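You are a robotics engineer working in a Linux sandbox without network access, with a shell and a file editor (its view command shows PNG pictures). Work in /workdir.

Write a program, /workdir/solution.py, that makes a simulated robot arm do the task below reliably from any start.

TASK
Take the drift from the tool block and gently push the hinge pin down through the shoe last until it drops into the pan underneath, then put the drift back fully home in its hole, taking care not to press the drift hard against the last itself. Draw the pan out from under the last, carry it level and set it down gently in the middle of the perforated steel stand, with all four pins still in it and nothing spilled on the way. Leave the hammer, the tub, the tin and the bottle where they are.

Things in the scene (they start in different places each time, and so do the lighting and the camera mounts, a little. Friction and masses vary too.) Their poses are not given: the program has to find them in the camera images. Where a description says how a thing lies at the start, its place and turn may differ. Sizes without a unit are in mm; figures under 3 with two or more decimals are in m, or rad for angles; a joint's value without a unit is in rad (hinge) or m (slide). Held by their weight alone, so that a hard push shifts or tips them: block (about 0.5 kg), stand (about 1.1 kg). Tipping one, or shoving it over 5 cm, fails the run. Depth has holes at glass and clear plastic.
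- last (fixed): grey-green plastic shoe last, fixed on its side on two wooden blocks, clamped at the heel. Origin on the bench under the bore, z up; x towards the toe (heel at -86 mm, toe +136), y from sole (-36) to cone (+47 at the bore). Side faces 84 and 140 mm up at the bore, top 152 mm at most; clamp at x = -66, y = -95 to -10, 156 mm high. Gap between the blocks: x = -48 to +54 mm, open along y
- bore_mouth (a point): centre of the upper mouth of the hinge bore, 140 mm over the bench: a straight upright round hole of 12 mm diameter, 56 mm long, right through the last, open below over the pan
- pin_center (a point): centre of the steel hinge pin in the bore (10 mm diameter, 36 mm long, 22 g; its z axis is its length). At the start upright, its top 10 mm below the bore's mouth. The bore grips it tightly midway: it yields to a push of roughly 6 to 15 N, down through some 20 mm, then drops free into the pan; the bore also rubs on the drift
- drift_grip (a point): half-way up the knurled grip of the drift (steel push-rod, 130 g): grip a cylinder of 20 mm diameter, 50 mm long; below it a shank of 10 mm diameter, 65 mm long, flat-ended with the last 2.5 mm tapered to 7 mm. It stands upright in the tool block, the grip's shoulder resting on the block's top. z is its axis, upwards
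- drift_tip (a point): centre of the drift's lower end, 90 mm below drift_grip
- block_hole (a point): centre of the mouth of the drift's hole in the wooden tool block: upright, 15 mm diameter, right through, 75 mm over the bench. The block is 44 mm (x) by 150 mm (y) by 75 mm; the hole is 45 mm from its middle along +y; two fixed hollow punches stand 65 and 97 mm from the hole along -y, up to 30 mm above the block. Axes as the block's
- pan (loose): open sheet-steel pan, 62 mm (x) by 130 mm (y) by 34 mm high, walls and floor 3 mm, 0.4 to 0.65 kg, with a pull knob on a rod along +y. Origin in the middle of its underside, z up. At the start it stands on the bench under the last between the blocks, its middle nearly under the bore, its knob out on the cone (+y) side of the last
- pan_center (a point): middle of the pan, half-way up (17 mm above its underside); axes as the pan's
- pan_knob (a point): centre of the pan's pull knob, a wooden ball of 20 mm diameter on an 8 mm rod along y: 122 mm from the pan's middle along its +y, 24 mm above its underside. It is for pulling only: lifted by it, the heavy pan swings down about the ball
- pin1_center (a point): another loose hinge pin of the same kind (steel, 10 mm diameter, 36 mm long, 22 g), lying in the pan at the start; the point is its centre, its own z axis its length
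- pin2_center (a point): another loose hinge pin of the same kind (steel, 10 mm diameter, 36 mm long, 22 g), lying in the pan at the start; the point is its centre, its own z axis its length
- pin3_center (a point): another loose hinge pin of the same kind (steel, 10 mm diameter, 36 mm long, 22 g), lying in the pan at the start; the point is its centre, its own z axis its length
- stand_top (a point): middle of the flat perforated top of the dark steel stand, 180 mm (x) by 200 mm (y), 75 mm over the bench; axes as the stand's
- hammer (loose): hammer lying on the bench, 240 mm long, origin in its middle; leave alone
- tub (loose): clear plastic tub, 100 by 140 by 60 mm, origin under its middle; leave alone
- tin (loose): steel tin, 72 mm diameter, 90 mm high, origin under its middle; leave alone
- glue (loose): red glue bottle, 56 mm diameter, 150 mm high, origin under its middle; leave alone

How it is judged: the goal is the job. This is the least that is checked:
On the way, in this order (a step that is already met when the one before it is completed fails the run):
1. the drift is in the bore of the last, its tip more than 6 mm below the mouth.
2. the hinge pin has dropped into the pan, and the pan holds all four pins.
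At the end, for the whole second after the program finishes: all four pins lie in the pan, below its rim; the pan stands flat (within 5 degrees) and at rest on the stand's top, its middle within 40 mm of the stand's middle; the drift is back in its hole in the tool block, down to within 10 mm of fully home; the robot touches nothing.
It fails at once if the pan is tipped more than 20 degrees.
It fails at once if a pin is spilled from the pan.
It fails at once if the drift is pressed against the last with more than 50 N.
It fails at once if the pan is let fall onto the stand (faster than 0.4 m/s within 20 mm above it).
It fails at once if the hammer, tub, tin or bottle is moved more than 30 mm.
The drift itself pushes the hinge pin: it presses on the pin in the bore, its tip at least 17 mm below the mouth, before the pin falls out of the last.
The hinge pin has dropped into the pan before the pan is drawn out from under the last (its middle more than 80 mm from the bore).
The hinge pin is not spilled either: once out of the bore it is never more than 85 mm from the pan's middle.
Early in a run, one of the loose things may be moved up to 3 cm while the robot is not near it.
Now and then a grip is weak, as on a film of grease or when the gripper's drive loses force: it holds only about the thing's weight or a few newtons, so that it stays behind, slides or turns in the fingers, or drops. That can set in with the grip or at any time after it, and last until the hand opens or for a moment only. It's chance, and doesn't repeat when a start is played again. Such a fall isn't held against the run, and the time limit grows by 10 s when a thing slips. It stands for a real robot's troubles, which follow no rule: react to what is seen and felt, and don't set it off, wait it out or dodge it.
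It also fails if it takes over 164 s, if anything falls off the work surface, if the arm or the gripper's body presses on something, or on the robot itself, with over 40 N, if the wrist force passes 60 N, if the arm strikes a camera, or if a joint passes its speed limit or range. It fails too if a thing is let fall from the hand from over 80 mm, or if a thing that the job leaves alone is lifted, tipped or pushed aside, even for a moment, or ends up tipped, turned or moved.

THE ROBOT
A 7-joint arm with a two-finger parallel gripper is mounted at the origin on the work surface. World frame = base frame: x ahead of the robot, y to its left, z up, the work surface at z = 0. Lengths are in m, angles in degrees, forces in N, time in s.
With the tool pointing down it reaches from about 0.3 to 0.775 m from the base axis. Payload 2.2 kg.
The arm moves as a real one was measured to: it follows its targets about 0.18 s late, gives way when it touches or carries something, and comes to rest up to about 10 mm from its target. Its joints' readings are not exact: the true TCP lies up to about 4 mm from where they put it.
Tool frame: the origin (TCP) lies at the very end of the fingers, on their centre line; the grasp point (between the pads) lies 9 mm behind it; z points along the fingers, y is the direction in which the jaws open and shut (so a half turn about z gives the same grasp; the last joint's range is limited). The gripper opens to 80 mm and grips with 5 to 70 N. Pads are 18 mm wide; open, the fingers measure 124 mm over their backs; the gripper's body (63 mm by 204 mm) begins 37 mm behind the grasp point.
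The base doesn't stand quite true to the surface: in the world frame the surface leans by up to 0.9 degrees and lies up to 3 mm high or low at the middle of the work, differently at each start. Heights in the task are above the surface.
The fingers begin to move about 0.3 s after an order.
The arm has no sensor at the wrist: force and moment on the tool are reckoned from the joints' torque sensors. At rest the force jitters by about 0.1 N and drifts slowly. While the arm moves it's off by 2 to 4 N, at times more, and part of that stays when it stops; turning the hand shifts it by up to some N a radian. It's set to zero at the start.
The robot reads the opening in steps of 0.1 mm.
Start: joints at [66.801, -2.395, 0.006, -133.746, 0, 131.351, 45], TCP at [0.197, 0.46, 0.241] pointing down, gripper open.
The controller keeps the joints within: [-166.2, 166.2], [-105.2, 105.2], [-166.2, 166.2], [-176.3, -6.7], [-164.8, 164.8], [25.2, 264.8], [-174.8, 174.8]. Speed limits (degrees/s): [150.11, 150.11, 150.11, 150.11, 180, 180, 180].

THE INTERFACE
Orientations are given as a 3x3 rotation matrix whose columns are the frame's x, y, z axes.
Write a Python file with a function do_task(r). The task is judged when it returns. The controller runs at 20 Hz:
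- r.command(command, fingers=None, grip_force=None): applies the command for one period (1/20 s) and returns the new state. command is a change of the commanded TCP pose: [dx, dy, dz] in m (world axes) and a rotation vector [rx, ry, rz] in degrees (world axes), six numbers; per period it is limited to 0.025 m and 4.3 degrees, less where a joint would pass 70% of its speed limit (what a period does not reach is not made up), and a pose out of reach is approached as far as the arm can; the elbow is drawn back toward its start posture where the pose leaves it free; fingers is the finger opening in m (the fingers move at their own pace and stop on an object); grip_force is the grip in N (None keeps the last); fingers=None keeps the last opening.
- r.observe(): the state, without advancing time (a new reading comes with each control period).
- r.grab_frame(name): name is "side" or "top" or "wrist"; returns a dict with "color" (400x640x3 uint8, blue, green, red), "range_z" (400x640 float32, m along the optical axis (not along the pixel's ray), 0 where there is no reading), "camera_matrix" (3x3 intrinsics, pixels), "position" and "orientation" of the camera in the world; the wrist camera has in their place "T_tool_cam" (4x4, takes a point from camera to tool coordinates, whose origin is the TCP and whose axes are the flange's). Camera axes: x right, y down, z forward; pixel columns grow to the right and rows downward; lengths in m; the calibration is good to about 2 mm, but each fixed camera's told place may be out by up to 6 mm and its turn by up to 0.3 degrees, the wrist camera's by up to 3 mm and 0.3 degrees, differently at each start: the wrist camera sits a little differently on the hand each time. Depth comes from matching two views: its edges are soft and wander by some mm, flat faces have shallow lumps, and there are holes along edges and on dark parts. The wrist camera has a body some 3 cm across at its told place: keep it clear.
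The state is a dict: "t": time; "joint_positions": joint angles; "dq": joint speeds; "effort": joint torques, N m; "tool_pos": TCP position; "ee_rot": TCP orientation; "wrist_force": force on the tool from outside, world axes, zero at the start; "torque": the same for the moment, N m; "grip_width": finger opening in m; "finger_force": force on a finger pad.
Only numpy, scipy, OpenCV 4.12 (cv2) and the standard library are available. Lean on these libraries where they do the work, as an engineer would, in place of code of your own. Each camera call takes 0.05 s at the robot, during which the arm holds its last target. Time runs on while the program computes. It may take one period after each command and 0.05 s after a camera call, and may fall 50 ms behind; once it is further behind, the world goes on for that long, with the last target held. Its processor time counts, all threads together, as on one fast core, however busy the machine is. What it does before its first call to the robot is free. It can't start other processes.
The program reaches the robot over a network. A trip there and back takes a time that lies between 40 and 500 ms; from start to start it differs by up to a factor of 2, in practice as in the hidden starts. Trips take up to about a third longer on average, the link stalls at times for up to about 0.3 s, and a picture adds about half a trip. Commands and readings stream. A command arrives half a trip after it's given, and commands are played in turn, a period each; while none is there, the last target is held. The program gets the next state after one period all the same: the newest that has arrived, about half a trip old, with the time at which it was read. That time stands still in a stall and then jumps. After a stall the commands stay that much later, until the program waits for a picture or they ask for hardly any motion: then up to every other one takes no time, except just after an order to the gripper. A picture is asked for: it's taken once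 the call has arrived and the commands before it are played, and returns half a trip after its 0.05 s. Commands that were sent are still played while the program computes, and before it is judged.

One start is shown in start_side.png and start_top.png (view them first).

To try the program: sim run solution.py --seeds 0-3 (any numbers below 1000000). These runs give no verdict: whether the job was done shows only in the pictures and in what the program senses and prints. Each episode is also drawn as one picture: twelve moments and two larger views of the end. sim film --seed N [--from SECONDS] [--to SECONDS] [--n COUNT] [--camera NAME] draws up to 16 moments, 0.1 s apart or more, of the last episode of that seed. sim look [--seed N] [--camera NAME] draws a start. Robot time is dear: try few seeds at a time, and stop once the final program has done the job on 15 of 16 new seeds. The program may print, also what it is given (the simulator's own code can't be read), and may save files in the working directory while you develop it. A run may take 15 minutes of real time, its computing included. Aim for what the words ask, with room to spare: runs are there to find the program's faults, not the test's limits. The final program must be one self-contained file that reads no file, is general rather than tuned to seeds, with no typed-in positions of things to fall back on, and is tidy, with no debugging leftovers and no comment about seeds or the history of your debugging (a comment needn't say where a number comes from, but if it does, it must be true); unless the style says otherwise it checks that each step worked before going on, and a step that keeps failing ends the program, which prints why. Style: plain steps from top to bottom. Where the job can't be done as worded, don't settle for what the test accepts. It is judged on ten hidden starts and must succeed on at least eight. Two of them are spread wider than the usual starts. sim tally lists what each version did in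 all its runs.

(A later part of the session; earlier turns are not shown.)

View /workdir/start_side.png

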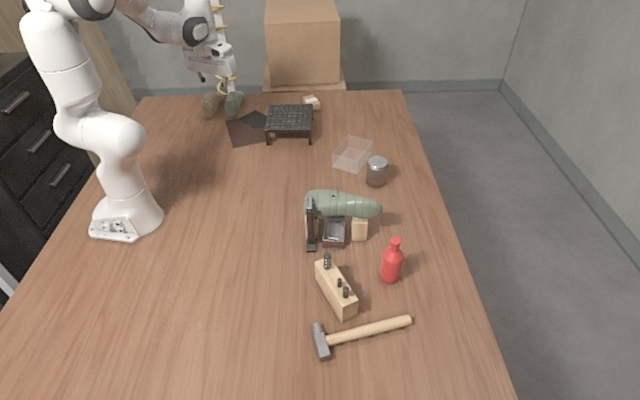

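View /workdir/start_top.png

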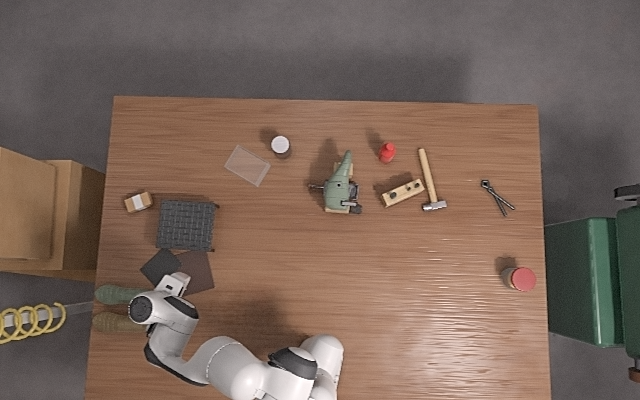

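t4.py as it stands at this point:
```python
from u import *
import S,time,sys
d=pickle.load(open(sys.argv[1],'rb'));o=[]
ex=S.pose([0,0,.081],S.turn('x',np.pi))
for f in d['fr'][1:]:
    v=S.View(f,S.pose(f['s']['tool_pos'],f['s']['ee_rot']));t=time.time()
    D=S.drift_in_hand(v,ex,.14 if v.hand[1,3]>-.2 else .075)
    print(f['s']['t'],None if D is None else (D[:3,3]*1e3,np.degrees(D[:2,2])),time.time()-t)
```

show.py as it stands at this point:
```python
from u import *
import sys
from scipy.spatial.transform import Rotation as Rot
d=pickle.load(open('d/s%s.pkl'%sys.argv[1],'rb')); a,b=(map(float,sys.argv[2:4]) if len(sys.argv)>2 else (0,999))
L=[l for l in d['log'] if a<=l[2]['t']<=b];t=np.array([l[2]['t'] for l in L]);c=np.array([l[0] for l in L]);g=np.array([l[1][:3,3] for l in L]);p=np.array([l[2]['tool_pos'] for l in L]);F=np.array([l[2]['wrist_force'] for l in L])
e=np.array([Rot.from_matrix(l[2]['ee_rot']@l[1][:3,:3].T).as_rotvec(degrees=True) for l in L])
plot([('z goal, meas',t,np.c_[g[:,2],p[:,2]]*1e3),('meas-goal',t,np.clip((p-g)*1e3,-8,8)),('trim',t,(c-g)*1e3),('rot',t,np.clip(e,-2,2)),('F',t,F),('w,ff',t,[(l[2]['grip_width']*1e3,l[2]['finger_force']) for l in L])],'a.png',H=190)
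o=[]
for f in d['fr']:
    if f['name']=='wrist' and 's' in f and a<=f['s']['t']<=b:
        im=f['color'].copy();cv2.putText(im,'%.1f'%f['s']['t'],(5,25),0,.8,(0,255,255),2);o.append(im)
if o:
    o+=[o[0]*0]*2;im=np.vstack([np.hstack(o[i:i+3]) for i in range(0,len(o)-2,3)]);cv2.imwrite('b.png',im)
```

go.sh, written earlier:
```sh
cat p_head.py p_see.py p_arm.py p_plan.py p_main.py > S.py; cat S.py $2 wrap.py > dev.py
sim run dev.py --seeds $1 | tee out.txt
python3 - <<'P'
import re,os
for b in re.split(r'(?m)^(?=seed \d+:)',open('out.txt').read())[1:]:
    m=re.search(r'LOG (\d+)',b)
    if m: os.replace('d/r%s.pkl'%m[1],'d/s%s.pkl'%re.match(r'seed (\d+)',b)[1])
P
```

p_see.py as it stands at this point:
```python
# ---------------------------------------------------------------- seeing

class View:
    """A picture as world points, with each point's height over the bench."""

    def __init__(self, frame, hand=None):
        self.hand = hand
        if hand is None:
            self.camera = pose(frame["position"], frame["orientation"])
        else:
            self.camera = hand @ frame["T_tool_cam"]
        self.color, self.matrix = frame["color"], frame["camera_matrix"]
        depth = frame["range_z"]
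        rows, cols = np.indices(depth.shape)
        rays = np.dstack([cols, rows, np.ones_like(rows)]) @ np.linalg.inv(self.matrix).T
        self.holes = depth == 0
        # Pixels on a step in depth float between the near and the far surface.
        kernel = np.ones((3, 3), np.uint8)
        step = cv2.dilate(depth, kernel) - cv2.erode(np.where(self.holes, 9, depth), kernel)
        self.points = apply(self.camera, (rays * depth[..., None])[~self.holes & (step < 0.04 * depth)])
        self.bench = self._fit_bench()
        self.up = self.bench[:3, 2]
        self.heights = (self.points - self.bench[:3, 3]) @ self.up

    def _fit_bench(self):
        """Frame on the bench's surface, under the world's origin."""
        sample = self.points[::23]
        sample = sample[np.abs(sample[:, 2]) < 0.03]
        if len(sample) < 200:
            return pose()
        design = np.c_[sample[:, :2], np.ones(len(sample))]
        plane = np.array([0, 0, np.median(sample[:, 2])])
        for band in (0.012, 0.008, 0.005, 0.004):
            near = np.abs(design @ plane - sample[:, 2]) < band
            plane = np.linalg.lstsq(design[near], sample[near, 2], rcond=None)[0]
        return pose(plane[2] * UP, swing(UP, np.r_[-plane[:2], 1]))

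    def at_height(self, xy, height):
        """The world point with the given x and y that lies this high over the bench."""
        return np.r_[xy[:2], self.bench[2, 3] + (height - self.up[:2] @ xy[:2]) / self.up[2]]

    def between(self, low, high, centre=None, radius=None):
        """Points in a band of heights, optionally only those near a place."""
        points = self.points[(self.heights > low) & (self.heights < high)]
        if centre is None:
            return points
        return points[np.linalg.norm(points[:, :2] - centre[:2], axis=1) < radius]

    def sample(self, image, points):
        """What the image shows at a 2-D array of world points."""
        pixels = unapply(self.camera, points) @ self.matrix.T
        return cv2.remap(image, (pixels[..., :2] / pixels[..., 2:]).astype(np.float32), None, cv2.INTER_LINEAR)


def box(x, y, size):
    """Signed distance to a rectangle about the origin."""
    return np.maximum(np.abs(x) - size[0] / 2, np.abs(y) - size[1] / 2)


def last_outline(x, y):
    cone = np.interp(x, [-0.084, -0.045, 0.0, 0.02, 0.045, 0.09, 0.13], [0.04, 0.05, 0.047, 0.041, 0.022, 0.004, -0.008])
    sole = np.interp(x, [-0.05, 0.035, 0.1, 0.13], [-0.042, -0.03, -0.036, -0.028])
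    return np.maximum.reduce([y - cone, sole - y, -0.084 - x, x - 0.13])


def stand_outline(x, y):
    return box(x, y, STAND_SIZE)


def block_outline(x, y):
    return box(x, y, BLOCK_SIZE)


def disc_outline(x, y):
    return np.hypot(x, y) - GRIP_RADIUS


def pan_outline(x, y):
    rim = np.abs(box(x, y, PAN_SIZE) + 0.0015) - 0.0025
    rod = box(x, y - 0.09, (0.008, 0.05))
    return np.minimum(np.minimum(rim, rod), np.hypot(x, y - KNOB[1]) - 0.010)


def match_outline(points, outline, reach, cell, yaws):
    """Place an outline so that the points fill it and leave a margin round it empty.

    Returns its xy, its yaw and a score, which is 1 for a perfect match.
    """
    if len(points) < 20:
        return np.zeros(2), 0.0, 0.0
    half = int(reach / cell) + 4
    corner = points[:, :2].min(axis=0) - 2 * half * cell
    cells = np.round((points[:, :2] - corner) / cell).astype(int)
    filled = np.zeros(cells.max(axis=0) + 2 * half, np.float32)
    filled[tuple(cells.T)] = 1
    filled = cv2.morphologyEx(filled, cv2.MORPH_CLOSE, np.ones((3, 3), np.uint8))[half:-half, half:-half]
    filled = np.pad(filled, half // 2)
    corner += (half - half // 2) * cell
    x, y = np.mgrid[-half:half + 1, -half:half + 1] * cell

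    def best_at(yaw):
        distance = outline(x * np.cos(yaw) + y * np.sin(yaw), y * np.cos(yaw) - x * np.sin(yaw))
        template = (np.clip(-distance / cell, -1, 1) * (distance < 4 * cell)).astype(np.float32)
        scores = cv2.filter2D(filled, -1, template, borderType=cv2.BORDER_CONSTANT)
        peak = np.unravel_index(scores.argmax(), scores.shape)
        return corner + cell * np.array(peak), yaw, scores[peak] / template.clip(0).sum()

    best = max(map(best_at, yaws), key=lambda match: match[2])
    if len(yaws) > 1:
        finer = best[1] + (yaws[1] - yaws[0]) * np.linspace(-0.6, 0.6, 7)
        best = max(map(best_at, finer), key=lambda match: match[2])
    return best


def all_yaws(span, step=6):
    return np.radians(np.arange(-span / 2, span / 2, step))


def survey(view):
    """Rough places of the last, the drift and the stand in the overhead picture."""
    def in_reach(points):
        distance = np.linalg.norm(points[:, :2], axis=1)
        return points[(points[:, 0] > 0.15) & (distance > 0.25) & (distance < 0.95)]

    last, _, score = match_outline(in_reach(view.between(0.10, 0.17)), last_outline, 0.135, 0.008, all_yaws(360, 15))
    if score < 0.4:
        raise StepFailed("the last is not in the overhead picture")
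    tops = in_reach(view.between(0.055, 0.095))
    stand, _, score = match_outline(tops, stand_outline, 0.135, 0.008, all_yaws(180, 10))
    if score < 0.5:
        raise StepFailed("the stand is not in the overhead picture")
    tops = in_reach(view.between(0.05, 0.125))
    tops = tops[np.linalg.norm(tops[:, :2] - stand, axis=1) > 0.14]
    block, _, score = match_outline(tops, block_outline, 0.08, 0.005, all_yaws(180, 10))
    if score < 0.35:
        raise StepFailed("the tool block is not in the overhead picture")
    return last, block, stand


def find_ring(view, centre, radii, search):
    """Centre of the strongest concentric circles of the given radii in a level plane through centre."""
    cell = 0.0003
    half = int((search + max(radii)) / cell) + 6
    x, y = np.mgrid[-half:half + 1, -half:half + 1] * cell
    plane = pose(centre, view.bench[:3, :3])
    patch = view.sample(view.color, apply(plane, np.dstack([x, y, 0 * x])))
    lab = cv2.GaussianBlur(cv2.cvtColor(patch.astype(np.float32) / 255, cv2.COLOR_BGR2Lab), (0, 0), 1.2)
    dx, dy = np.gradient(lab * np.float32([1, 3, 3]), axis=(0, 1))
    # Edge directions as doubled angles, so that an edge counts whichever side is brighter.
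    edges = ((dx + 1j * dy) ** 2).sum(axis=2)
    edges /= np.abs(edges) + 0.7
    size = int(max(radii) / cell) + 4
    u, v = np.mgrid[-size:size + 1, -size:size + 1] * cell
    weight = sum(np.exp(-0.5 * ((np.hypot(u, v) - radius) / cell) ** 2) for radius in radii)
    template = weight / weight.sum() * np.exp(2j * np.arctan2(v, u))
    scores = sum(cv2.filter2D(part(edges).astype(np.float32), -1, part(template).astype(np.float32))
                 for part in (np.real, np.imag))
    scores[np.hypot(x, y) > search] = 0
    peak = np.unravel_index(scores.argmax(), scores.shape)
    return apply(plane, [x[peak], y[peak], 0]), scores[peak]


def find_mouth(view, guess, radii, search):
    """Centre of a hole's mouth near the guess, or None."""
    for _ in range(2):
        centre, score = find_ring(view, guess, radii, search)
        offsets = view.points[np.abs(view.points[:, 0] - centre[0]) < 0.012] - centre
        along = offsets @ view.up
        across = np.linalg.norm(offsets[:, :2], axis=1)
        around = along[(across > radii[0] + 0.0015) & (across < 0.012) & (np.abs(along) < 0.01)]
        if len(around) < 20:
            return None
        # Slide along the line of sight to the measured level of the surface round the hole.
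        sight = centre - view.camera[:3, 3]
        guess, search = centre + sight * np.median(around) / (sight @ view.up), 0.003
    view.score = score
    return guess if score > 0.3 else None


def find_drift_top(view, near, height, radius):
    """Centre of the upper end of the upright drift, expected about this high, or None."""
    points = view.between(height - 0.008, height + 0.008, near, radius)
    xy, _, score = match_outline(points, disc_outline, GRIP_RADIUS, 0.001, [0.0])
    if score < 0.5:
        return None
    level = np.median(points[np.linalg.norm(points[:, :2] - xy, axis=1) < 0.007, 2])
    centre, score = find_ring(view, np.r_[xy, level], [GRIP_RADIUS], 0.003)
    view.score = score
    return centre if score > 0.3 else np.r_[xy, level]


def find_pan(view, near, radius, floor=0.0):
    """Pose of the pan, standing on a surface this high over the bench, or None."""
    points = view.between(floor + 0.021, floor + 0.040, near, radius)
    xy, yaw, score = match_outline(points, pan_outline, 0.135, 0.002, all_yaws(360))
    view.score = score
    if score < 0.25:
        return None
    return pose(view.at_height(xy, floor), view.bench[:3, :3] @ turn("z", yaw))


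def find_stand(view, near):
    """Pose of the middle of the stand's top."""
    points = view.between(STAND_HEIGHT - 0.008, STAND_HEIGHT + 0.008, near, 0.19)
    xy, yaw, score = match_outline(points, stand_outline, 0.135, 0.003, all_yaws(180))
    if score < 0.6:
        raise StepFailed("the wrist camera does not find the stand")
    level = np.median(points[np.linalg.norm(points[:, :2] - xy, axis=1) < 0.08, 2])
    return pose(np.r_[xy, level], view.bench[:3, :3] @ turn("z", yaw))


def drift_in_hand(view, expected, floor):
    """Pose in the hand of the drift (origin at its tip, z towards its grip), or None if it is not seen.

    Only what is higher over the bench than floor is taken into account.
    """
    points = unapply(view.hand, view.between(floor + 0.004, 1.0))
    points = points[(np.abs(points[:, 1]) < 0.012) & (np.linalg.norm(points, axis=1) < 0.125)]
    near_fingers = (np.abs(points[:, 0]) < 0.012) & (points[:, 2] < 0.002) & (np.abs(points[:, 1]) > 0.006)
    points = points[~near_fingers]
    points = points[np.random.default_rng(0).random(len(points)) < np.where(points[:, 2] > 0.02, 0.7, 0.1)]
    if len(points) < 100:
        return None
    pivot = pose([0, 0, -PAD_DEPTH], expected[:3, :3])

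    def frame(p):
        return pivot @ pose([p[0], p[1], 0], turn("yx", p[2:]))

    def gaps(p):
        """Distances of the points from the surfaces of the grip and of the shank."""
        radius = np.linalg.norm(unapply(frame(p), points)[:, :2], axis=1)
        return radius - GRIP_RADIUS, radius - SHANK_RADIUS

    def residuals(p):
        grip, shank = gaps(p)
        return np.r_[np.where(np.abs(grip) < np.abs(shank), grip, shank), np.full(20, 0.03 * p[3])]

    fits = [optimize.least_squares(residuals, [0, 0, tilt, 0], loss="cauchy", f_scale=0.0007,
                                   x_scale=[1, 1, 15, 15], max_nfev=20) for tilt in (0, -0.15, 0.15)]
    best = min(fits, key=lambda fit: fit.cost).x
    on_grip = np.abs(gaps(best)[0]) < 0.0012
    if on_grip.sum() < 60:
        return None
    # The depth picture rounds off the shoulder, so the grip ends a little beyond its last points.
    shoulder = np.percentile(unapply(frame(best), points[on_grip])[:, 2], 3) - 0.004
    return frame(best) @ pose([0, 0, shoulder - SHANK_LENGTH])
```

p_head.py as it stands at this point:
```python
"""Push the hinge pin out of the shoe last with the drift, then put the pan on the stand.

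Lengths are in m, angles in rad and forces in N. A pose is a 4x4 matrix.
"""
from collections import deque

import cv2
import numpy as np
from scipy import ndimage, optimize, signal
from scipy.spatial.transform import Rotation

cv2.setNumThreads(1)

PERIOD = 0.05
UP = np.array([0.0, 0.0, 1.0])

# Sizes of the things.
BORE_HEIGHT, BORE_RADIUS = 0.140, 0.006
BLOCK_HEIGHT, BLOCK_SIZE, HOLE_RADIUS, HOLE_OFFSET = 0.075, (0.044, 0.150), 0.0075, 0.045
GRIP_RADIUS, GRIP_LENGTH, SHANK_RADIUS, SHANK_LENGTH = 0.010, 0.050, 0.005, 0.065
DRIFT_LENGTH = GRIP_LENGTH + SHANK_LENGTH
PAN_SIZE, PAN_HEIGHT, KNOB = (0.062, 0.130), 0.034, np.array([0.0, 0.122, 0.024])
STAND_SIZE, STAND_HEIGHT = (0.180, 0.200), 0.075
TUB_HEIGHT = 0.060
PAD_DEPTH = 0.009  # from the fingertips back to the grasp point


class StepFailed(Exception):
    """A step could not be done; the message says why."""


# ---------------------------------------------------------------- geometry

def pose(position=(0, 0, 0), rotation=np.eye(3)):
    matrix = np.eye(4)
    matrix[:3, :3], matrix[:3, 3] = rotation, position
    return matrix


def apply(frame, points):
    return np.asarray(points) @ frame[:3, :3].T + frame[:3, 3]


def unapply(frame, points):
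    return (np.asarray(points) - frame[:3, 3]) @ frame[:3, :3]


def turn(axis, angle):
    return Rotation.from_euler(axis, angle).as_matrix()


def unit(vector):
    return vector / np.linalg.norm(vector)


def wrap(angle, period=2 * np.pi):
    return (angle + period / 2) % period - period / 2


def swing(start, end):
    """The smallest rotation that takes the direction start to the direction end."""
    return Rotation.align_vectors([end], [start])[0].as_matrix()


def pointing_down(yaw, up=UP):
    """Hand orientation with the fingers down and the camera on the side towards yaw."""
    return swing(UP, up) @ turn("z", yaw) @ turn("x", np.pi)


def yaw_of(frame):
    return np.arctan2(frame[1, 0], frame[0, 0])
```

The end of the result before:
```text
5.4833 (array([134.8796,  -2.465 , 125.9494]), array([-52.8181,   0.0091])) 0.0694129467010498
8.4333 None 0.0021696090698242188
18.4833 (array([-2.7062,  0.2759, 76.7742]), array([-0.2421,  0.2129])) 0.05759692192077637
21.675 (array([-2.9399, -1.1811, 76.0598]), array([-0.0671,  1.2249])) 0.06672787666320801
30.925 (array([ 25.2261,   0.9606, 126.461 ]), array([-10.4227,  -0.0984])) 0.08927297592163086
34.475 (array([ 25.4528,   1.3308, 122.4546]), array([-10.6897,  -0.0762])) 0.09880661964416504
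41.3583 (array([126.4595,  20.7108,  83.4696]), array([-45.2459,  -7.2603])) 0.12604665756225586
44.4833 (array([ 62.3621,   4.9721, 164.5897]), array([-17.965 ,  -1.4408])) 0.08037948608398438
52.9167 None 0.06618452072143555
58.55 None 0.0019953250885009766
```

```bash
cd /workdir; python3 - <<'E'
s=open('p_see.py').read()
i=s.index('def drift_in_hand')
s=s[:i]+'''def drift_in_hand(view, expected, floor):
    """Pose in the hand of the drift (origin at its tip, z towards its grip), or None if it is not seen.

    Only what is higher over the bench than floor is taken into account.
    """
    pivot = pose([0, 0, -PAD_DEPTH], expected[:3, :3])
    points = unapply(view.hand, view.between(floor + 0.004, 1.0))
    local = unapply(pivot, points)
    beyond = -local[:, 2]
    near = (np.hypot(local[:, 0], local[:, 1]) < 0.018 + 0.1 * np.abs(beyond)) & (np.abs(beyond - 0.035) < 0.085)
    fingers = (points[:, 2] < 0.002) & (np.abs(points[:, 1]) > 0.006)
    # The grip is much nearer the camera than the shank: thin its points out.
    kept = np.arange(len(points)) % 8 < np.where(beyond > 0.03, 8, 1)
    points = points[near & ~fingers & kept]
    if len(points) < 100:
        return None

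    def frame(p):
        return pivot @ pose([p[0], p[1], 0], turn("yx", p[2:]))

    def gaps(p):
        """Distances of the points from the surfaces of the grip and of the shank."""
        radius = np.linalg.norm(unapply(frame(p), points)[:, :2], axis=1)
        return radius - GRIP_RADIUS, radius - SHANK_RADIUS

    def residuals(p):
        grip, shank = gaps(p)
        squareness = np.full(100, 0.03 * p[3])  # the pads keep the drift in their own plane
        return np.r_[np.where(np.abs(grip) < np.abs(shank), grip, shank), squareness]

    fits = [optimize.least_squares(residuals, [0, 0, tilt, 0], loss="cauchy", f_scale=0.0007,
                                   x_scale=[1, 1, 15, 15], max_nfev=20) for tilt in (0, -0.15, 0.15)]
    best = min(fits, key=lambda fit: fit.cost).x
    on_grip = np.abs(gaps(best)[0]) < 0.0012
    if on_grip.sum() < 60 or np.median(np.abs(residuals(best))) > 0.001:
        return None
    # The depth picture rounds off the shoulder, so the grip ends a little beyond its last points.
    shoulder = np.percentile(unapply(frame(best), points[on_grip])[:, 2], 3) - 0.006
    return frame(best) @ pose([0, 0, shoulder - SHANK_LENGTH])


'''
open('p_see.py','w').write(s)
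E
cat p_head.py p_see.py p_arm.py > S.py; python3 t4.py d/drop3.pkl
```

```text
5.4833 None 0.0025653839111328125
8.4333 None 0.0022127628326416016
18.4833 None 0.05798673629760742
21.675 (array([-2.9567, -0.7831, 78.8962]), array([-0.0541,  0.7654])) 0.06899189949035645
30.925 (array([-2.9137, -0.8457, 79.1324]), array([-0.1034,  0.8092])) 0.07471847534179688
34.475 (array([-14.8695,   0.0759, 144.1506]), array([5.9434, 0.0875])) 0.09639978408813477
41.3583 (array([ 5.5938,  2.3437, 57.1078]), array([-4.9363, -0.1845])) 0.06695866584777832
44.4833 None 0.07432103157043457
52.9167 None 0.06508898735046387
58.55 None 0.0021562576293945312
```

```bash
cd /workdir; python3 - <<'E'
s=open('p_see.py').read()
s=s.replace('''    points = points[near & ~fingers & kept]
''','''    points, beyond = points[near & ~fingers & kept], beyond[near & ~fingers & kept]
''')
s=s.replace('''        return np.r_[np.where(np.abs(grip) < np.abs(shank), grip, shank), squareness]''','''        is_grip = (beyond < 0.012) | ((beyond < 0.055) & (np.abs(grip) < np.abs(shank)))
        return np.r_[np.where(is_grip, grip, shank), squareness]''')
s=s.replace("    if on_grip.sum() < 60 or","    if DEBUG: print(len(points),on_grip.sum(),np.median(np.abs(residuals(best))),[(f.x,f.cost) for f in fits])\n    if on_grip.sum() < 60 or")
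open('p_see.py','w').write(s)
E
(cat p_head.py p_see.py p_arm.py; echo DEBUG=1) > S.py; python3 t4.py d/drop3.pkl
```

```text
5.4833 None 0.0033059120178222656
8.4333 None 0.002202749252319336
646 618 0.00025250305098873174 [(array([-0.003 , -0.0007, -0.0034,  0.0024]), np.float64(5.8327073856285704e-05)), (array([-0.003 , -0.0007, -0.0034,  0.0024]), np.float64(5.832707385775653e-05)), (array([-0.003 , -0.0007, -0.0034,  0.0024]), np.float64(5.8327073856254336e-05))]
18.4833 (array([-2.7188,  0.4645, 78.9835]), array([-0.1961,  0.1371])) 0.03893589973449707
1367 624 0.0002895307032328969 [(array([-0.003 , -0.0004, -0.0011,  0.0134]), np.float64(0.00010102385920963095)), (array([-0.0009, -0.0028, -0.1108, -0.0044]), np.float64(0.0004446409054224743)), (array([-0.0045, -0.0006,  0.0797,  0.0044]), np.float64(0.000537416610164252))]
21.675 (array([-2.9518, -0.7841, 78.8973]), array([-0.0608,  0.7662])) 0.0644831657409668
1440 634 0.00030708435049893847 [(array([-0.0031, -0.0004, -0.0018,  0.0141]), np.float64(0.0001118456721573737)), (array([-0.0009, -0.0027, -0.1106, -0.0031]), np.float64(0.000464291834524452)), (array([-0.0045, -0.0008,  0.0789,  0.0037]), np.float64(0.0006193205098845905))]
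30.925 (array([-2.9122, -0.8461, 79.1327]), array([-0.1053,  0.8095])) 0.10912847518920898
1459 608 0.00029748736932944195 [(array([-0.0031, -0.0003, -0.0028,  0.014 ]), np.float64(0.00010848156479780157)), (array([-0.0009, -0.0028, -0.1095, -0.0015]), np.float64(0.00047259304657546044)), (array([-0.0046, -0.0006,  0.081 ,  0.0045]), np.float64(0.0006350280182282001))]
34.475 (array([-2.8549, -0.9202, 79.2516]), array([-0.1593,  0.8024])) 0.08209061622619629
908 557 0.00027207851558191075 [(array([-0.0032, -0.0005,  0.0659,  0.0056]), np.float64(0.00010649524845000748)), (array([-0.0005, -0.0023, -0.087 , -0.0056]), np.float64(0.0002688686352508937)), (array([-0.0032, -0.0005,  0.0659,  0.0056]), np.float64(0.00010649524845206399))]
41.3583 (array([-8.9931, -0.0017, 78.8832]), array([3.7723, 0.3189])) 0.07698678970336914
1271 550 0.0002495123324029614 [(array([-0.0012, -0.0029, -0.0378, -0.0065]), np.float64(0.0003994313948634865)), (array([-0.0012, -0.0029, -0.038 , -0.0065]), np.float64(0.00039943584995007453)), (array([-0.0033, -0.0005,  0.0721,  0.0076]), np.float64(0.00012771401075574153))]
44.4833 (array([-9.5866, -0.1635, 78.476 ]), array([4.1277, 0.4358])) 0.0738680362701416
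1273 540 0.0002441547226190409 [(array([-0.0011, -0.0033, -0.0356, -0.0052]), np.float64(0.0004041301716496548)), (array([-0.0011, -0.0033, -0.0358, -0.0051]), np.float64(0.00040414229224798647)), (array([-0.0032, -0.0004,  0.0715,  0.0065]), np.float64(0.000122503127598934))]
52.9167 (array([-9.4915, -0.1269, 78.2647]), array([4.0946, 0.3688])) 0.07060909271240234
58.55 None 0.0020546913146972656
```

```bash
cd /workdir; sed -i 's/from scipy import ndimage, optimize, signal/from scipy import ndimage, optimize, signal, stats/' p_head.py; python3 - <<'E'
s=open('p_see.py').read()
i=s.index('def drift_in_hand')
s=s[:i]+'''def drift_in_hand(view, expected, floor):
    """Pose in the hand of the drift (origin at its tip, z towards its grip), or None if it is not seen.

    Only what is higher over the bench than floor is taken into account.
    """
    pivot = pose([0, 0, -PAD_DEPTH], expected[:3, :3])
    points = unapply(view.hand, view.between(floor + 0.004, 1.0))
    local = unapply(pivot, points)
    beyond = -local[:, 2]
    near = (np.hypot(local[:, 0], local[:, 1]) < 0.018 + 0.12 * np.abs(beyond)) & (np.abs(beyond - 0.04) < 0.075)
    fingers = (points[:, 2] < 0.002) & (np.abs(points[:, 1]) > 0.006)
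    # The grip is much nearer the camera than the shank: thin its points out.
    kept = near & ~fingers & (np.arange(len(points)) % 8 < np.where(beyond > 0.03, 8, 1))
    points, local, beyond = points[kept], local[kept], beyond[kept]
    surely_grip, surely_shank = beyond < 0.012, beyond > 0.055
    if surely_grip.sum() < 40:
        return None

    def frame(p):
        return pivot @ pose([p[0], p[1], 0], turn("yx", p[2:]))

    def gaps(p):
        """Distances of the points from the surfaces of the grip and of the shank."""
        radius = np.linalg.norm(unapply(frame(p), points)[:, :2], axis=1)
        return radius - GRIP_RADIUS, radius - SHANK_RADIUS

    def residuals(p):
        grip, shank = gaps(p)
        is_grip = surely_grip | (~surely_shank & (np.abs(grip) < np.abs(shank)))
        squareness = np.full(100, 0.03 * p[3])  # the pads keep the drift in their own plane
        return np.r_[np.where(is_grip, grip, shank), squareness]

    # Start from a line along the side that faces the camera.
    side = np.median(local[surely_grip, 1])
    ridge = (np.abs(local[:, 1] - side) < 0.003) & (surely_grip | surely_shank)
    slope, offset = stats.siegelslopes((local[:, 0] - np.where(surely_grip, GRIP_RADIUS, SHANK_RADIUS))[ridge],
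                                       local[ridge, 2])
    fit = optimize.least_squares(residuals, np.nan_to_num([offset, side, slope, 0]), loss="cauchy", f_scale=0.0007,
                                 x_scale=[1, 1, 15, 15], max_nfev=20)
    on_grip = np.abs(gaps(fit.x)[0]) < 0.0012
    if on_grip.sum() < 60 or np.median(np.abs(fit.fun)) > 0.001:
        return None
    # The depth picture rounds off the shoulder, so the grip ends a little beyond its last points.
    shoulder = np.percentile(unapply(frame(fit.x), points[on_grip])[:, 2], 3) - 0.006
    return frame(fit.x) @ pose([0, 0, shoulder - SHANK_LENGTH])


def find_last(view, bore):
    """Pose of the last: on the bench under the bore, x towards the toe."""
    _, yaw, _ = match_outline(view.between(0.11, 0.153, bore, 0.15), last_outline, 0.135, 0.004, all_yaws(360, 10))
    return pose(bore - BORE_HEIGHT * view.up, view.bench[:3, :3] @ turn("z", yaw))


'''
open('p_see.py','w').write(s)
E
cat > p_plan.py <<'E'
# ---------------------------------------------------------------- finding room for the pan

def box_surface(low, high, spacing=0.016):
    """Points on the faces of a box."""
    axes = [np.linspace(a, b, int(np.ceil((b - a) / spacing)) + 1) for a, b in zip(low, high)]
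    points = np.stack(np.meshgrid(*axes), axis=-1).reshape(-1, 3)
    return points[(np.isclose(points, low) | np.isclose(points, high)).any(axis=1)]


HAND_BODY = np.vstack([box_surface([-0.0315, -0.102, -0.105], [0.0315, 0.102, -0.046], 0.02),
                       box_surface([-0.04, -0.04, -0.2], [0.04, 0.04, -0.12], 0.04),
                       box_surface([0.05, -0.03, -0.115], [0.087, 0.04, -0.077], 0.025)])  # with wrist and camera
PAN_BODY = np.vstack([box_surface([-0.031, -0.065, 0], [0.031, 0.065, PAN_HEIGHT], 0.022),
                      box_surface([-0.004, 0.08, 0.024], [0.004, 0.11, 0.024]),
                      KNOB + 0.010 * np.r_[np.eye(3), -np.eye(3)]])
KNOB_OPENING, PAN_OPENING = 0.045, 0.08


def hand_points(opening):
    finger = box_surface([-0.01, opening / 2, -0.04], [0.01, opening / 2 + 0.022, 0], 0.022)
    return np.vstack([HAND_BODY, finger, finger * [1, -1, 1]])


def planar(x, y, z, yaw):
    return pose([x, y, z], turn("z", yaw))


def flatten(frame):
    return np.r_[frame[:3, 3], yaw_of(frame)]


def pan_grasp(point, lean):
    """Hand pose in the pan's frame: jaws across the pan, camera on the knob's side, leaning away from the knob."""
    return pose(point, turn("x", lean) @ pointing_down(np.pi / 2)) @ pose([0, 0, PAD_DEPTH])


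def pull_path(start, end, share):
    """Pan pose along the pull: straight out at first, with any swerve coming later."""
    return planar(*(start + (end - start) * [share ** 2, share, 0, share ** 2]))


class Room:
    """Distance to the nearest obstacle, in the last's frame, from wrist pictures."""

    CELL = 0.004
    MARGIN = 0.016

    def __init__(self, views, last, pan, stand):
        self.last = last
        ends = unapply(last, [pan[:3, 3], stand[:3, 3]])[:, :2]
        self.corner = ends.min(axis=0) - 0.2
        shape = ((ends.max(axis=0) + [0.2, 0.25] - self.corner) / self.CELL).astype(int)
        x, y = np.indices(shape) * self.CELL + self.corner[:, None, None]
        floor = np.dstack([x, y, 0 * x])
        tops = np.zeros(shape)
        for view in views:
            # What is close to the camera is the fingers.
            seen = (view.heights > 0.012) & (view.heights < 0.165)
            points, heights = view.points[seen], view.heights[seen]
            on_pan = unapply(pan, points)
            other = (box(on_pan[:, 0], on_pan[:, 1] - 0.033, (0.08, 0.215)) > 0) | (on_pan[:, 2] > 0.045)
            cells = np.round((unapply(last, points)[:, :2] - self.corner) / self.CELL).astype(int)
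            inside = other & (cells >= 0).all(axis=1) & (cells < shape).all(axis=1)
            np.maximum.at(tops, tuple(cells[inside].T), heights[inside])
            # The clear tub is a wide hole in the depth: it stands where both its floor and its rim fit the hole.
            hole = cv2.morphologyEx(view.holes.astype(np.float32), cv2.MORPH_OPEN, np.ones((11, 11), np.uint8))
            votes = sum(view.sample(2 * hole - 1, apply(last, floor + height * UP)) for height in (0.005, 0.055))
            tops = np.where(votes > 0.5, np.maximum(tops, TUB_HEIGHT), tops)
        tops = ndimage.grey_closing(tops, 3)
        on_stand = unapply(stand, apply(last, floor))
        tops = np.where(stand_outline(on_stand[..., 0], on_stand[..., 1]) < 0, STAND_HEIGHT, tops)
        # Between its two blocks the last is a bridge, as round below as above.
        from_gap = np.abs(x - 0.003) - 0.051
        tops = np.where((from_gap > 0) & (from_gap < 0.03) & (box(0, y + 0.009, (1, 0.074)) < 0),
                        np.maximum(tops, 0.084), tops)
        bridge = (from_gap < 0) & (np.abs(y) < 0.06) & (tops > 0.09)
        bottoms = np.where(bridge, np.minimum(0.222 - tops, 0.102), -1)
        z = np.arange(0, 0.22, self.CELL)
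        solid = (z < tops[..., None] + self.CELL / 2) & (z > bottoms[..., None]) & (tops[..., None] > 0)
        self.distance = self.CELL * (ndimage.distance_transform_edt(~solid) - 0.5)
        self.distance[solid] = -self.CELL * (ndimage.distance_transform_cdt(solid)[solid] - 0.5)
        self.tops = tops

    def clearances(self, placed):
        """Distances to the obstacles of all points in a list of (pose, points)."""
        points = np.vstack([apply(frame, points) for frame, points in placed])
        cells = (points - np.r_[self.corner, 0]) / self.CELL
        return ndimage.map_coordinates(self.distance, cells.T, order=1, mode="nearest")

    def crowding(self, clearances):
        return np.maximum(1 - clearances / self.MARGIN, 0) ** 2


class PanPlan:
    """How to get the pan out: pull it to `out`, grip it across, and lift it through `low` to `high`."""

    CARRY_HEIGHT = STAND_HEIGHT + 0.025
    #        pull end: x, y, yaw, lean | grasp: y, z, lean | low: dx, dy, z, dyaw | high: dx, dy, dyaw
    PLAIN = np.array([0, 0.14, 0, 0, 0.006, 0.017, 0, 0, 0, 0.015, 0, 0, 0, 0])
    LOWEST = np.array([-0.06, 0.06, -0.7, -0.01, -0.004, 0.015, -0.45, -0.08, -0.03, 0.012, -0.8, -0.1, -0.03, -0.8])
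    HIGHEST = np.array([0.06, 0.18, 0.7, 0.7, 0.025, 0.027, 0.2, 0.08, 0.08, 0.05, 0.8, 0.1, 0.08, 0.8])
    SCALES = np.array([0.1, 0.1, 0.7, 1.5, 0.02, 0.015, 0.7, 0.15, 0.15, 0.15, 1.5, 0.15, 0.15, 1.5])

    def __init__(self, room, pan, pull):
        """Without pull, the pan is gripped where it stands."""
        self.start, self.pull = flatten(np.linalg.inv(room.last) @ pan) * [1, 1, 0, 1], pull
        self.hands = hand_points(KNOB_OPENING), hand_points(PAN_OPENING)

        def residuals(numbers):
            self._adopt(numbers)
            return np.r_[room.crowding(room.clearances(self._sweep())), (numbers - self.PLAIN) / self.SCALES]

        def clearance(numbers):
            self._adopt(numbers)
            return room.clearances(self._sweep()).min()

        best = self.PLAIN
        for swerve in (0, 0.3, -0.3):
            if clearance(best) > 0.6 * room.MARGIN + (0.004 if swerve == 0 else 0):
                break
            guess = self.PLAIN.copy()
            guess[[0, 2, 10]] = -0.05 * swerve, swerve, swerve
            fit = optimize.least_squares(residuals, guess, bounds=(self.LOWEST, self.HIGHEST), x_scale=self.SCALES,
                                         diff_step=None, max_nfev=20, ftol=0.01)
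            best = max(best, fit.x, key=clearance)
        self.clearance = clearance(best)
        self.numbers = best

    def _adopt(self, n):
        self.out = np.r_[n[0], n[1], 0, n[2]] if self.pull else self.start
        self.lean = n[3]
        self.grasp = pan_grasp([0, n[4], n[5]], n[6])
        self.low = self.out + n[7:11]
        self.high = self.low * [1, 1, 0, 1] + [n[11], n[12], self.CARRY_HEIGHT, n[13]]

    def pulling(self, share):
        """Poses of the pan and of the hand along the pull."""
        pan = pull_path(self.start, self.out, share)
        return pan, pan @ pan_grasp(KNOB, share * self.lean)

    def lifting(self):
        """The pan's way points from the bench to the carrying height."""
        return [self.out, self.out + [0, 0, 0.012, 0], self.low, self.high]

    def _sweep(self):
        placed = []
        if self.pull:
            for share in (0.3, 0.55, 0.8, 1.0):
                pan, hand = self.pulling(share)
                placed += [(pan, PAN_BODY), (hand, self.hands[0])]
            placed.append((hand @ pose([0, 0, -0.04]), self.hands[0]))
        placed.append((planar(*self.out) @ self.grasp @ pose([0, 0, -0.04]), self.hands[1]))
        _, raised, low, high = self.lifting()
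        for place in np.r_[[self.out], np.linspace(raised, low, 3)[1:], np.linspace(low, high, 7)[1:]]:
            pan = planar(*place)
            placed += [(pan, PAN_BODY), (pan @ self.grasp, self.hands[1])]
        return placed


def plan_carry(room, start, grasp, stand):
    """Way points of the pan from start to over the stand's middle: as low and as little turned as there is room for."""
    middle = unapply(room.last, stand[:3, 3])
    hand = hand_points(PAN_OPENING)

    def route(height, yaw):
        return [start, np.r_[start[:2], height, start[3]], np.r_[middle[:2], height, yaw]]

    def cost(choice):
        _, first, end = route(*choice)
        pans = [planar(*place) for place in np.linspace(first, end, 12)]
        placed = [(pan, PAN_BODY) for pan in pans] + [(pan @ grasp, hand) for pan in pans]
        placed.append((planar(*middle[:2], STAND_HEIGHT, end[3]) @ grasp, HAND_BODY))
        shortfall = max(0.02 - room.clearances(placed).min(), 0)
        return 10 * shortfall + choice[0] + 0.01 * abs(choice[1] - start[3]) + 0.01 * abs(choice[1])

    heights = PanPlan.CARRY_HEIGHT + np.array([0, 0.02, 0.045, 0.075])
    return route(*min(itertools.product(heights, np.radians(np.arange(-60, 61, 20))), key=cost))


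E
sed -i 's/^from collections import deque/import itertools\nfrom collections import deque/' p_head.py
cat > p_main.py <<'E'
# ---------------------------------------------------------------- the drift

HANGING_DRIFT = pose([0, 0, SHANK_LENGTH + GRIP_LENGTH / 2 - PAD_DEPTH], turn("x", np.pi))
CLEAR_HEIGHT = 0.18  # the drift's tip travels this high, over everything on the bench


class Hole:
    """An upright hole that takes the drift."""

    def __init__(self, name, mouth, up, height, radii):
        self.name, self.mouth, self.up, self.height, self.radii = name, mouth, up, height, radii

    def hand_for(self, drift, depth):
        """Hand pose that holds the drift on the hole's axis, its tip this far below the mouth."""
        rotation = pointing_down(0, self.up)
        rotation = swing(rotation @ drift[:3, 2], self.up) @ rotation
        return pose(self.mouth - depth * self.up - rotation @ drift[:3, 3], rotation)

    def depth(self, hand, drift):
        return (self.mouth - apply(hand, drift[:3, 3])) @ self.up


def take_drift(arm, top, up):
    grasp = pose(top - (GRIP_LENGTH / 2 + PAD_DEPTH) * up, pointing_down(0, up))
    arm.opening = 0.045
    arm.move(shifted(grasp, 0.045 * up))
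    arm.move(grasp, 0.05)
    arm.settle(0.0015)
    print('grasp err',arm.error()*1e3)
    arm.fingers(0, 70)
    arm.load = 1.3
    arm.move(shifted(grasp, 0.045 * up), 0.05)
    drift = drift_in_hand(arm.look(), HANGING_DRIFT, BLOCK_HEIGHT)
    print(arm.width, drift[:3,2:].T)
    return drift


def raise_clear(arm, drift, hole):
    depth = hole.depth(arm.goal, drift)
    if depth > -0.01:
        arm.move(shifted(arm.goal, (depth + 0.015) * hole.up), 0.06)
    arm.move(shifted(arm.goal, (hole.depth(arm.goal, drift) + CLEAR_HEIGHT - hole.height) * hole.up))


def enter(arm, drift, hole):
    arm.move(hole.hand_for(drift, hole.height - CLEAR_HEIGHT))
    for attempt in range(3):
        arm.move(hole.hand_for(drift, -0.022), 0.1)
        view = arm.look()
        drift = drift_in_hand(view, drift, hole.height + 0.008)
        mouth = find_mouth(view, hole.mouth, hole.radii, 0.012)
        print(hole.name,(mouth-hole.mouth)*1e3,view.score,drift[:3,2:].T)
        hole.mouth = mouth
        arm.move(hole.hand_for(drift, -0.005), 0.03)
        arm.settle(0.0009, drift[:3, 3])
        print('err',arm.error(drift[:3,3])*1e3, arm.trim*1e3)
        arm.move(hole.hand_for(drift, 0.010), 0.02)
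        arm.rest()
        print('in',arm.error(drift[:3,3])*1e3, hole.depth(arm.hand, drift))
        if hole.depth(arm.hand, drift) > 0.005:
            return drift
    raise StepFailed('x')


def push_pin(arm, drift, bore):
    free = arm.force
    arm.move(bore.hand_for(drift, 0.08), 0.014,
             stop=lambda: bore.depth(arm.hand, drift) > 0.036 or np.linalg.norm(arm.force - free) > 30)
    view = arm.look()
    drift = drift_in_hand(view, drift, bore.height + 0.008)
    print('pushed',bore.depth(arm.hand, drift),drift[:3,2:].T)
    return drift


def do_task(r):
    arm = Arm(r)
    last_xy, block_xy, stand_xy = survey(View(r.grab_frame("top")))
    arm.move(pose(np.r_[last_xy, 0.25], pointing_down(0)))
    last_view = view = arm.look()
    radii = [BORE_RADIUS, 0.009]
    bore = Hole("bore", find_mouth(view, view.at_height(last_xy, BORE_HEIGHT), radii, 0.035), view.up, BORE_HEIGHT, radii)
    last = find_last(view, bore.mouth)
    arm.opening=0.045
    arm.move(pose(np.r_[block_xy, 0.22], pointing_down(0)))
    view = arm.look()
    top = find_drift_top(view, block_xy, 0.125, 0.1)
    home = Hole("home", top - GRIP_LENGTH * view.up, view.up, BLOCK_HEIGHT, [HOLE_RADIUS])
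    drift = take_drift(arm, top, view.up)
    raise_clear(arm, drift, home)
    drift = enter(arm, drift, bore)
    drift = push_pin(arm, drift, bore)
    raise_clear(arm, drift, bore)
    drift = enter(arm, drift, home)
    arm.move(home.hand_for(drift, SHANK_LENGTH + 0.002), 0.04)
    arm.rest()
    print('home',home.depth(arm.hand, drift))
    arm.load = 0
    arm.fingers(0.045)
    arm.move(shifted(arm.goal, 0.13 * UP))
    view = arm.look()
    print(find_drift_top(view, home.mouth, 0.125, 0.03) - top)

    side = last[:3, :3] @ pointing_down(np.pi / 2)
    arm.move(pose(np.r_[stand_xy, 0.27], side))
    stand_view = arm.look()
    stand = find_stand(stand_view, stand_xy)
    arm.move(pose(apply(last, [0, 0.17, 0.27]), side))
    view = arm.look()
    pan = find_pan(view, last[:3, 3], 0.2)
    room = Room([stand_view, view], last, pan, stand)
    plan = PanPlan(room, pan, True)
    print('plan',view.score,plan.start,plan.clearance,plan.numbers)
    last[2,3] += (pan[:3,3]-last[:3,3])@last[:3,2]
    hand = last @ plan.pulling(0)[1]
    arm.opening = KNOB_OPENING
    arm.move(hand @ pose([0, 0, -0.05]))
    arm.move(hand, 0.05)
    arm.settle(0.002)
    arm.fingers(0, 40)
    print('knob',arm.width)
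    arm.follow(lambda share: last @ plan.pulling(share)[1], 3.0)
    arm.settle(0.004,rounds=1)
    arm.fingers(KNOB_OPENING)
    arm.move(arm.goal @ pose([0, 0, -0.04]))
    arm.opening = PAN_OPENING
    out = last @ planar(*plan.out)
    arm.move(shifted(arm.goal,0.05*UP))
    arm.move(out @ pan_grasp([0, 0.01, 0.14], 0))
    view = arm.look()
    pan = find_pan(view, out[:3, 3], 0.16)
    plan = PanPlan(room, pan, False)
    print('plan',view.score,plan.start,plan.clearance,plan.numbers)
    frame = shifted(last, (pan[:3,3]-last[:3,3])@last[:3,2]*last[:3,2])
    hand = frame @ planar(*plan.out) @ plan.grasp
    arm.move(hand @ pose([0, 0, -0.04]))
    arm.move(hand, 0.05)
    arm.settle(0.002)
    arm.fingers(0, 70)
    print('pan',arm.width)
    held = np.linalg.inv(arm.hand) @ pan
    arm.look()
    arm.load = 6
    way = plan.lifting()
    arm.move(frame @ planar(*way[1]) @ plan.grasp, 0.03)
    arm.settle(0.003,rounds=1)
    print(arm.trim)
    arm.look()
    route = plan_carry(room, plan.high, plan.grasp, stand)
    print(route)
    for place in way[2:] + route[1:]:
        arm.move(frame @ planar(*place) @ plan.grasp, 0.1)
    arm.look()
    down = pose(stand[:3,3], stand[:3,:3] @ turn('z', yaw_of(frame)+route[-1][3]-yaw_of(stand))) @ plan.grasp
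    arm.move(shifted(down, -0.002*UP), 0.025)
    arm.load = 0
    arm.wait(0.4)
    arm.rest()
    print(arm.error())
    arm.fingers(PAN_OPENING)
    arm.move(arm.goal @ pose([0, 0, -0.12]))
    view = arm.look()
    pan = find_pan(view, stand[:3, 3], 0.18, STAND_HEIGHT)
    print(view.score, unapply(stand, pan[:3,3]))
E
cat p_head.py p_see.py p_arm.py > S.py; python3 t4.py d/drop3.pkl; bash go.sh 2; python3 show.py 2 0 55
```

View /workdir/a.png

```text
5.4833 None 0.0024192333221435547
8.4333 None 0.0022416114807128906
18.4833 (array([-2.7188,  0.4645, 78.9835]), array([-0.1961,  0.1371])) 0.01327967643737793
21.675 (array([-2.9518, -0.7841, 78.8973]), array([-0.0608,  0.7662])) 0.0161285400390625
30.925 (array([-2.9122, -0.8461, 79.1327]), array([-0.1053,  0.8095])) 0.02007770538330078
34.475 (array([-2.8549, -0.9202, 79.2516]), array([-0.1593,  0.8024])) 0.018911361694335938
41.3583 (array([-8.9931, -0.0017, 78.8832]), array([3.7723, 0.3189])) 0.013847589492797852
44.4833 (array([-9.5856, -0.1638, 78.4762]), array([4.127 , 0.4358])) 0.01731085777282715
52.9167 (array([-9.4915, -0.1269, 78.2647]), array([4.0946, 0.3688])) 0.017182588577270508
58.55 None 0.0022172927856445312
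seed 2: ran (103.0 s, 4.38 s of it while the program computed)
  peaks (forces smoothed over 0.04 s; joint_speed as a share of its limit): {'wrist_N': 9.02, 'joint_speed': 0.33}
  printed:
    [16.3] grasp err [-0.4694 -0.3339 -0.0853]
    [19.9] 0.018792 [[ 0.0117  0.0027 -0.9999]
     [-0.0011  0.0004  0.0808]]
    [23.8] bore [1.2838 1.1753 0.2479] 0.7780327 [[ 0.0119  0.0037 -0.9999]
     [-0.001   0.0005  0.0798]]
    [30.8] err [-0.7417 -1.5814  0.1899] [ 0.6342  1.1927 -0.4958]
    [32.6] in [-0.0045 -0.5867  0.2188] 0.010215132281364236
    [37.2] pushed 0.055922307159208116 [[ 0.0343  0.0042 -0.9994]
     [-0.003   0.0003  0.0808]]
    [42.1] home [1.8152 2.5937 0.9294] 0.84984833 [[ 0.0474  0.0019 -0.9989]
     [-0.0042  0.0007  0.0795]]
    [48.4] err [-0.1902 -0.4599  0.3052] [-3.1021 -3.1188 -1.5497]
    [50.0] in [-1.0834 -0.7981  0.7875] 0.010789367424126874
    [52.3] home 0.06451540114580728
    [55.9] [0.0001 0.0009 0.0006]
    [63.2] plan 0.56026536 [0.0029 0.014  0.     0.0837] 0.012527327713811254 [-0.0038  0.1427  0.0222  0.0043  0.006   0.017   0.      0.      0.      0.015   0.      0.      0.      0.    ]
    [69.1] knob 0.018252
    [78.5] plan 0.7208897 [-0.007   0.1443 -0.     -0.021 ] 0.024974462327207035 [0.    0.14  0.    0.    0.006 0.017 0.    0.    0.    0.015 0.    0.    0.    0.   ]
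    [84.6] pan 0.06156
    [87.6] [-0.0005  0.0007  0.    ]
    [88.9] [array([-0.007 ,  0.1443,  0.1   , -0.021 ]), array([-0.007 ,  0.1443,  0.1   , -0.021 ]), array([0.0357, 0.5031, 0.1   , 0.    ])]
    [97.3] [-0.0016  0.0013 -0.0029]
    [100.8] 0.8107105 [ 0.004  -0.0025 -0.0009]
    LOG 8818386040995
seed 2 drawn, picture: /workdir/pics/film_37_2.png
1 run
```

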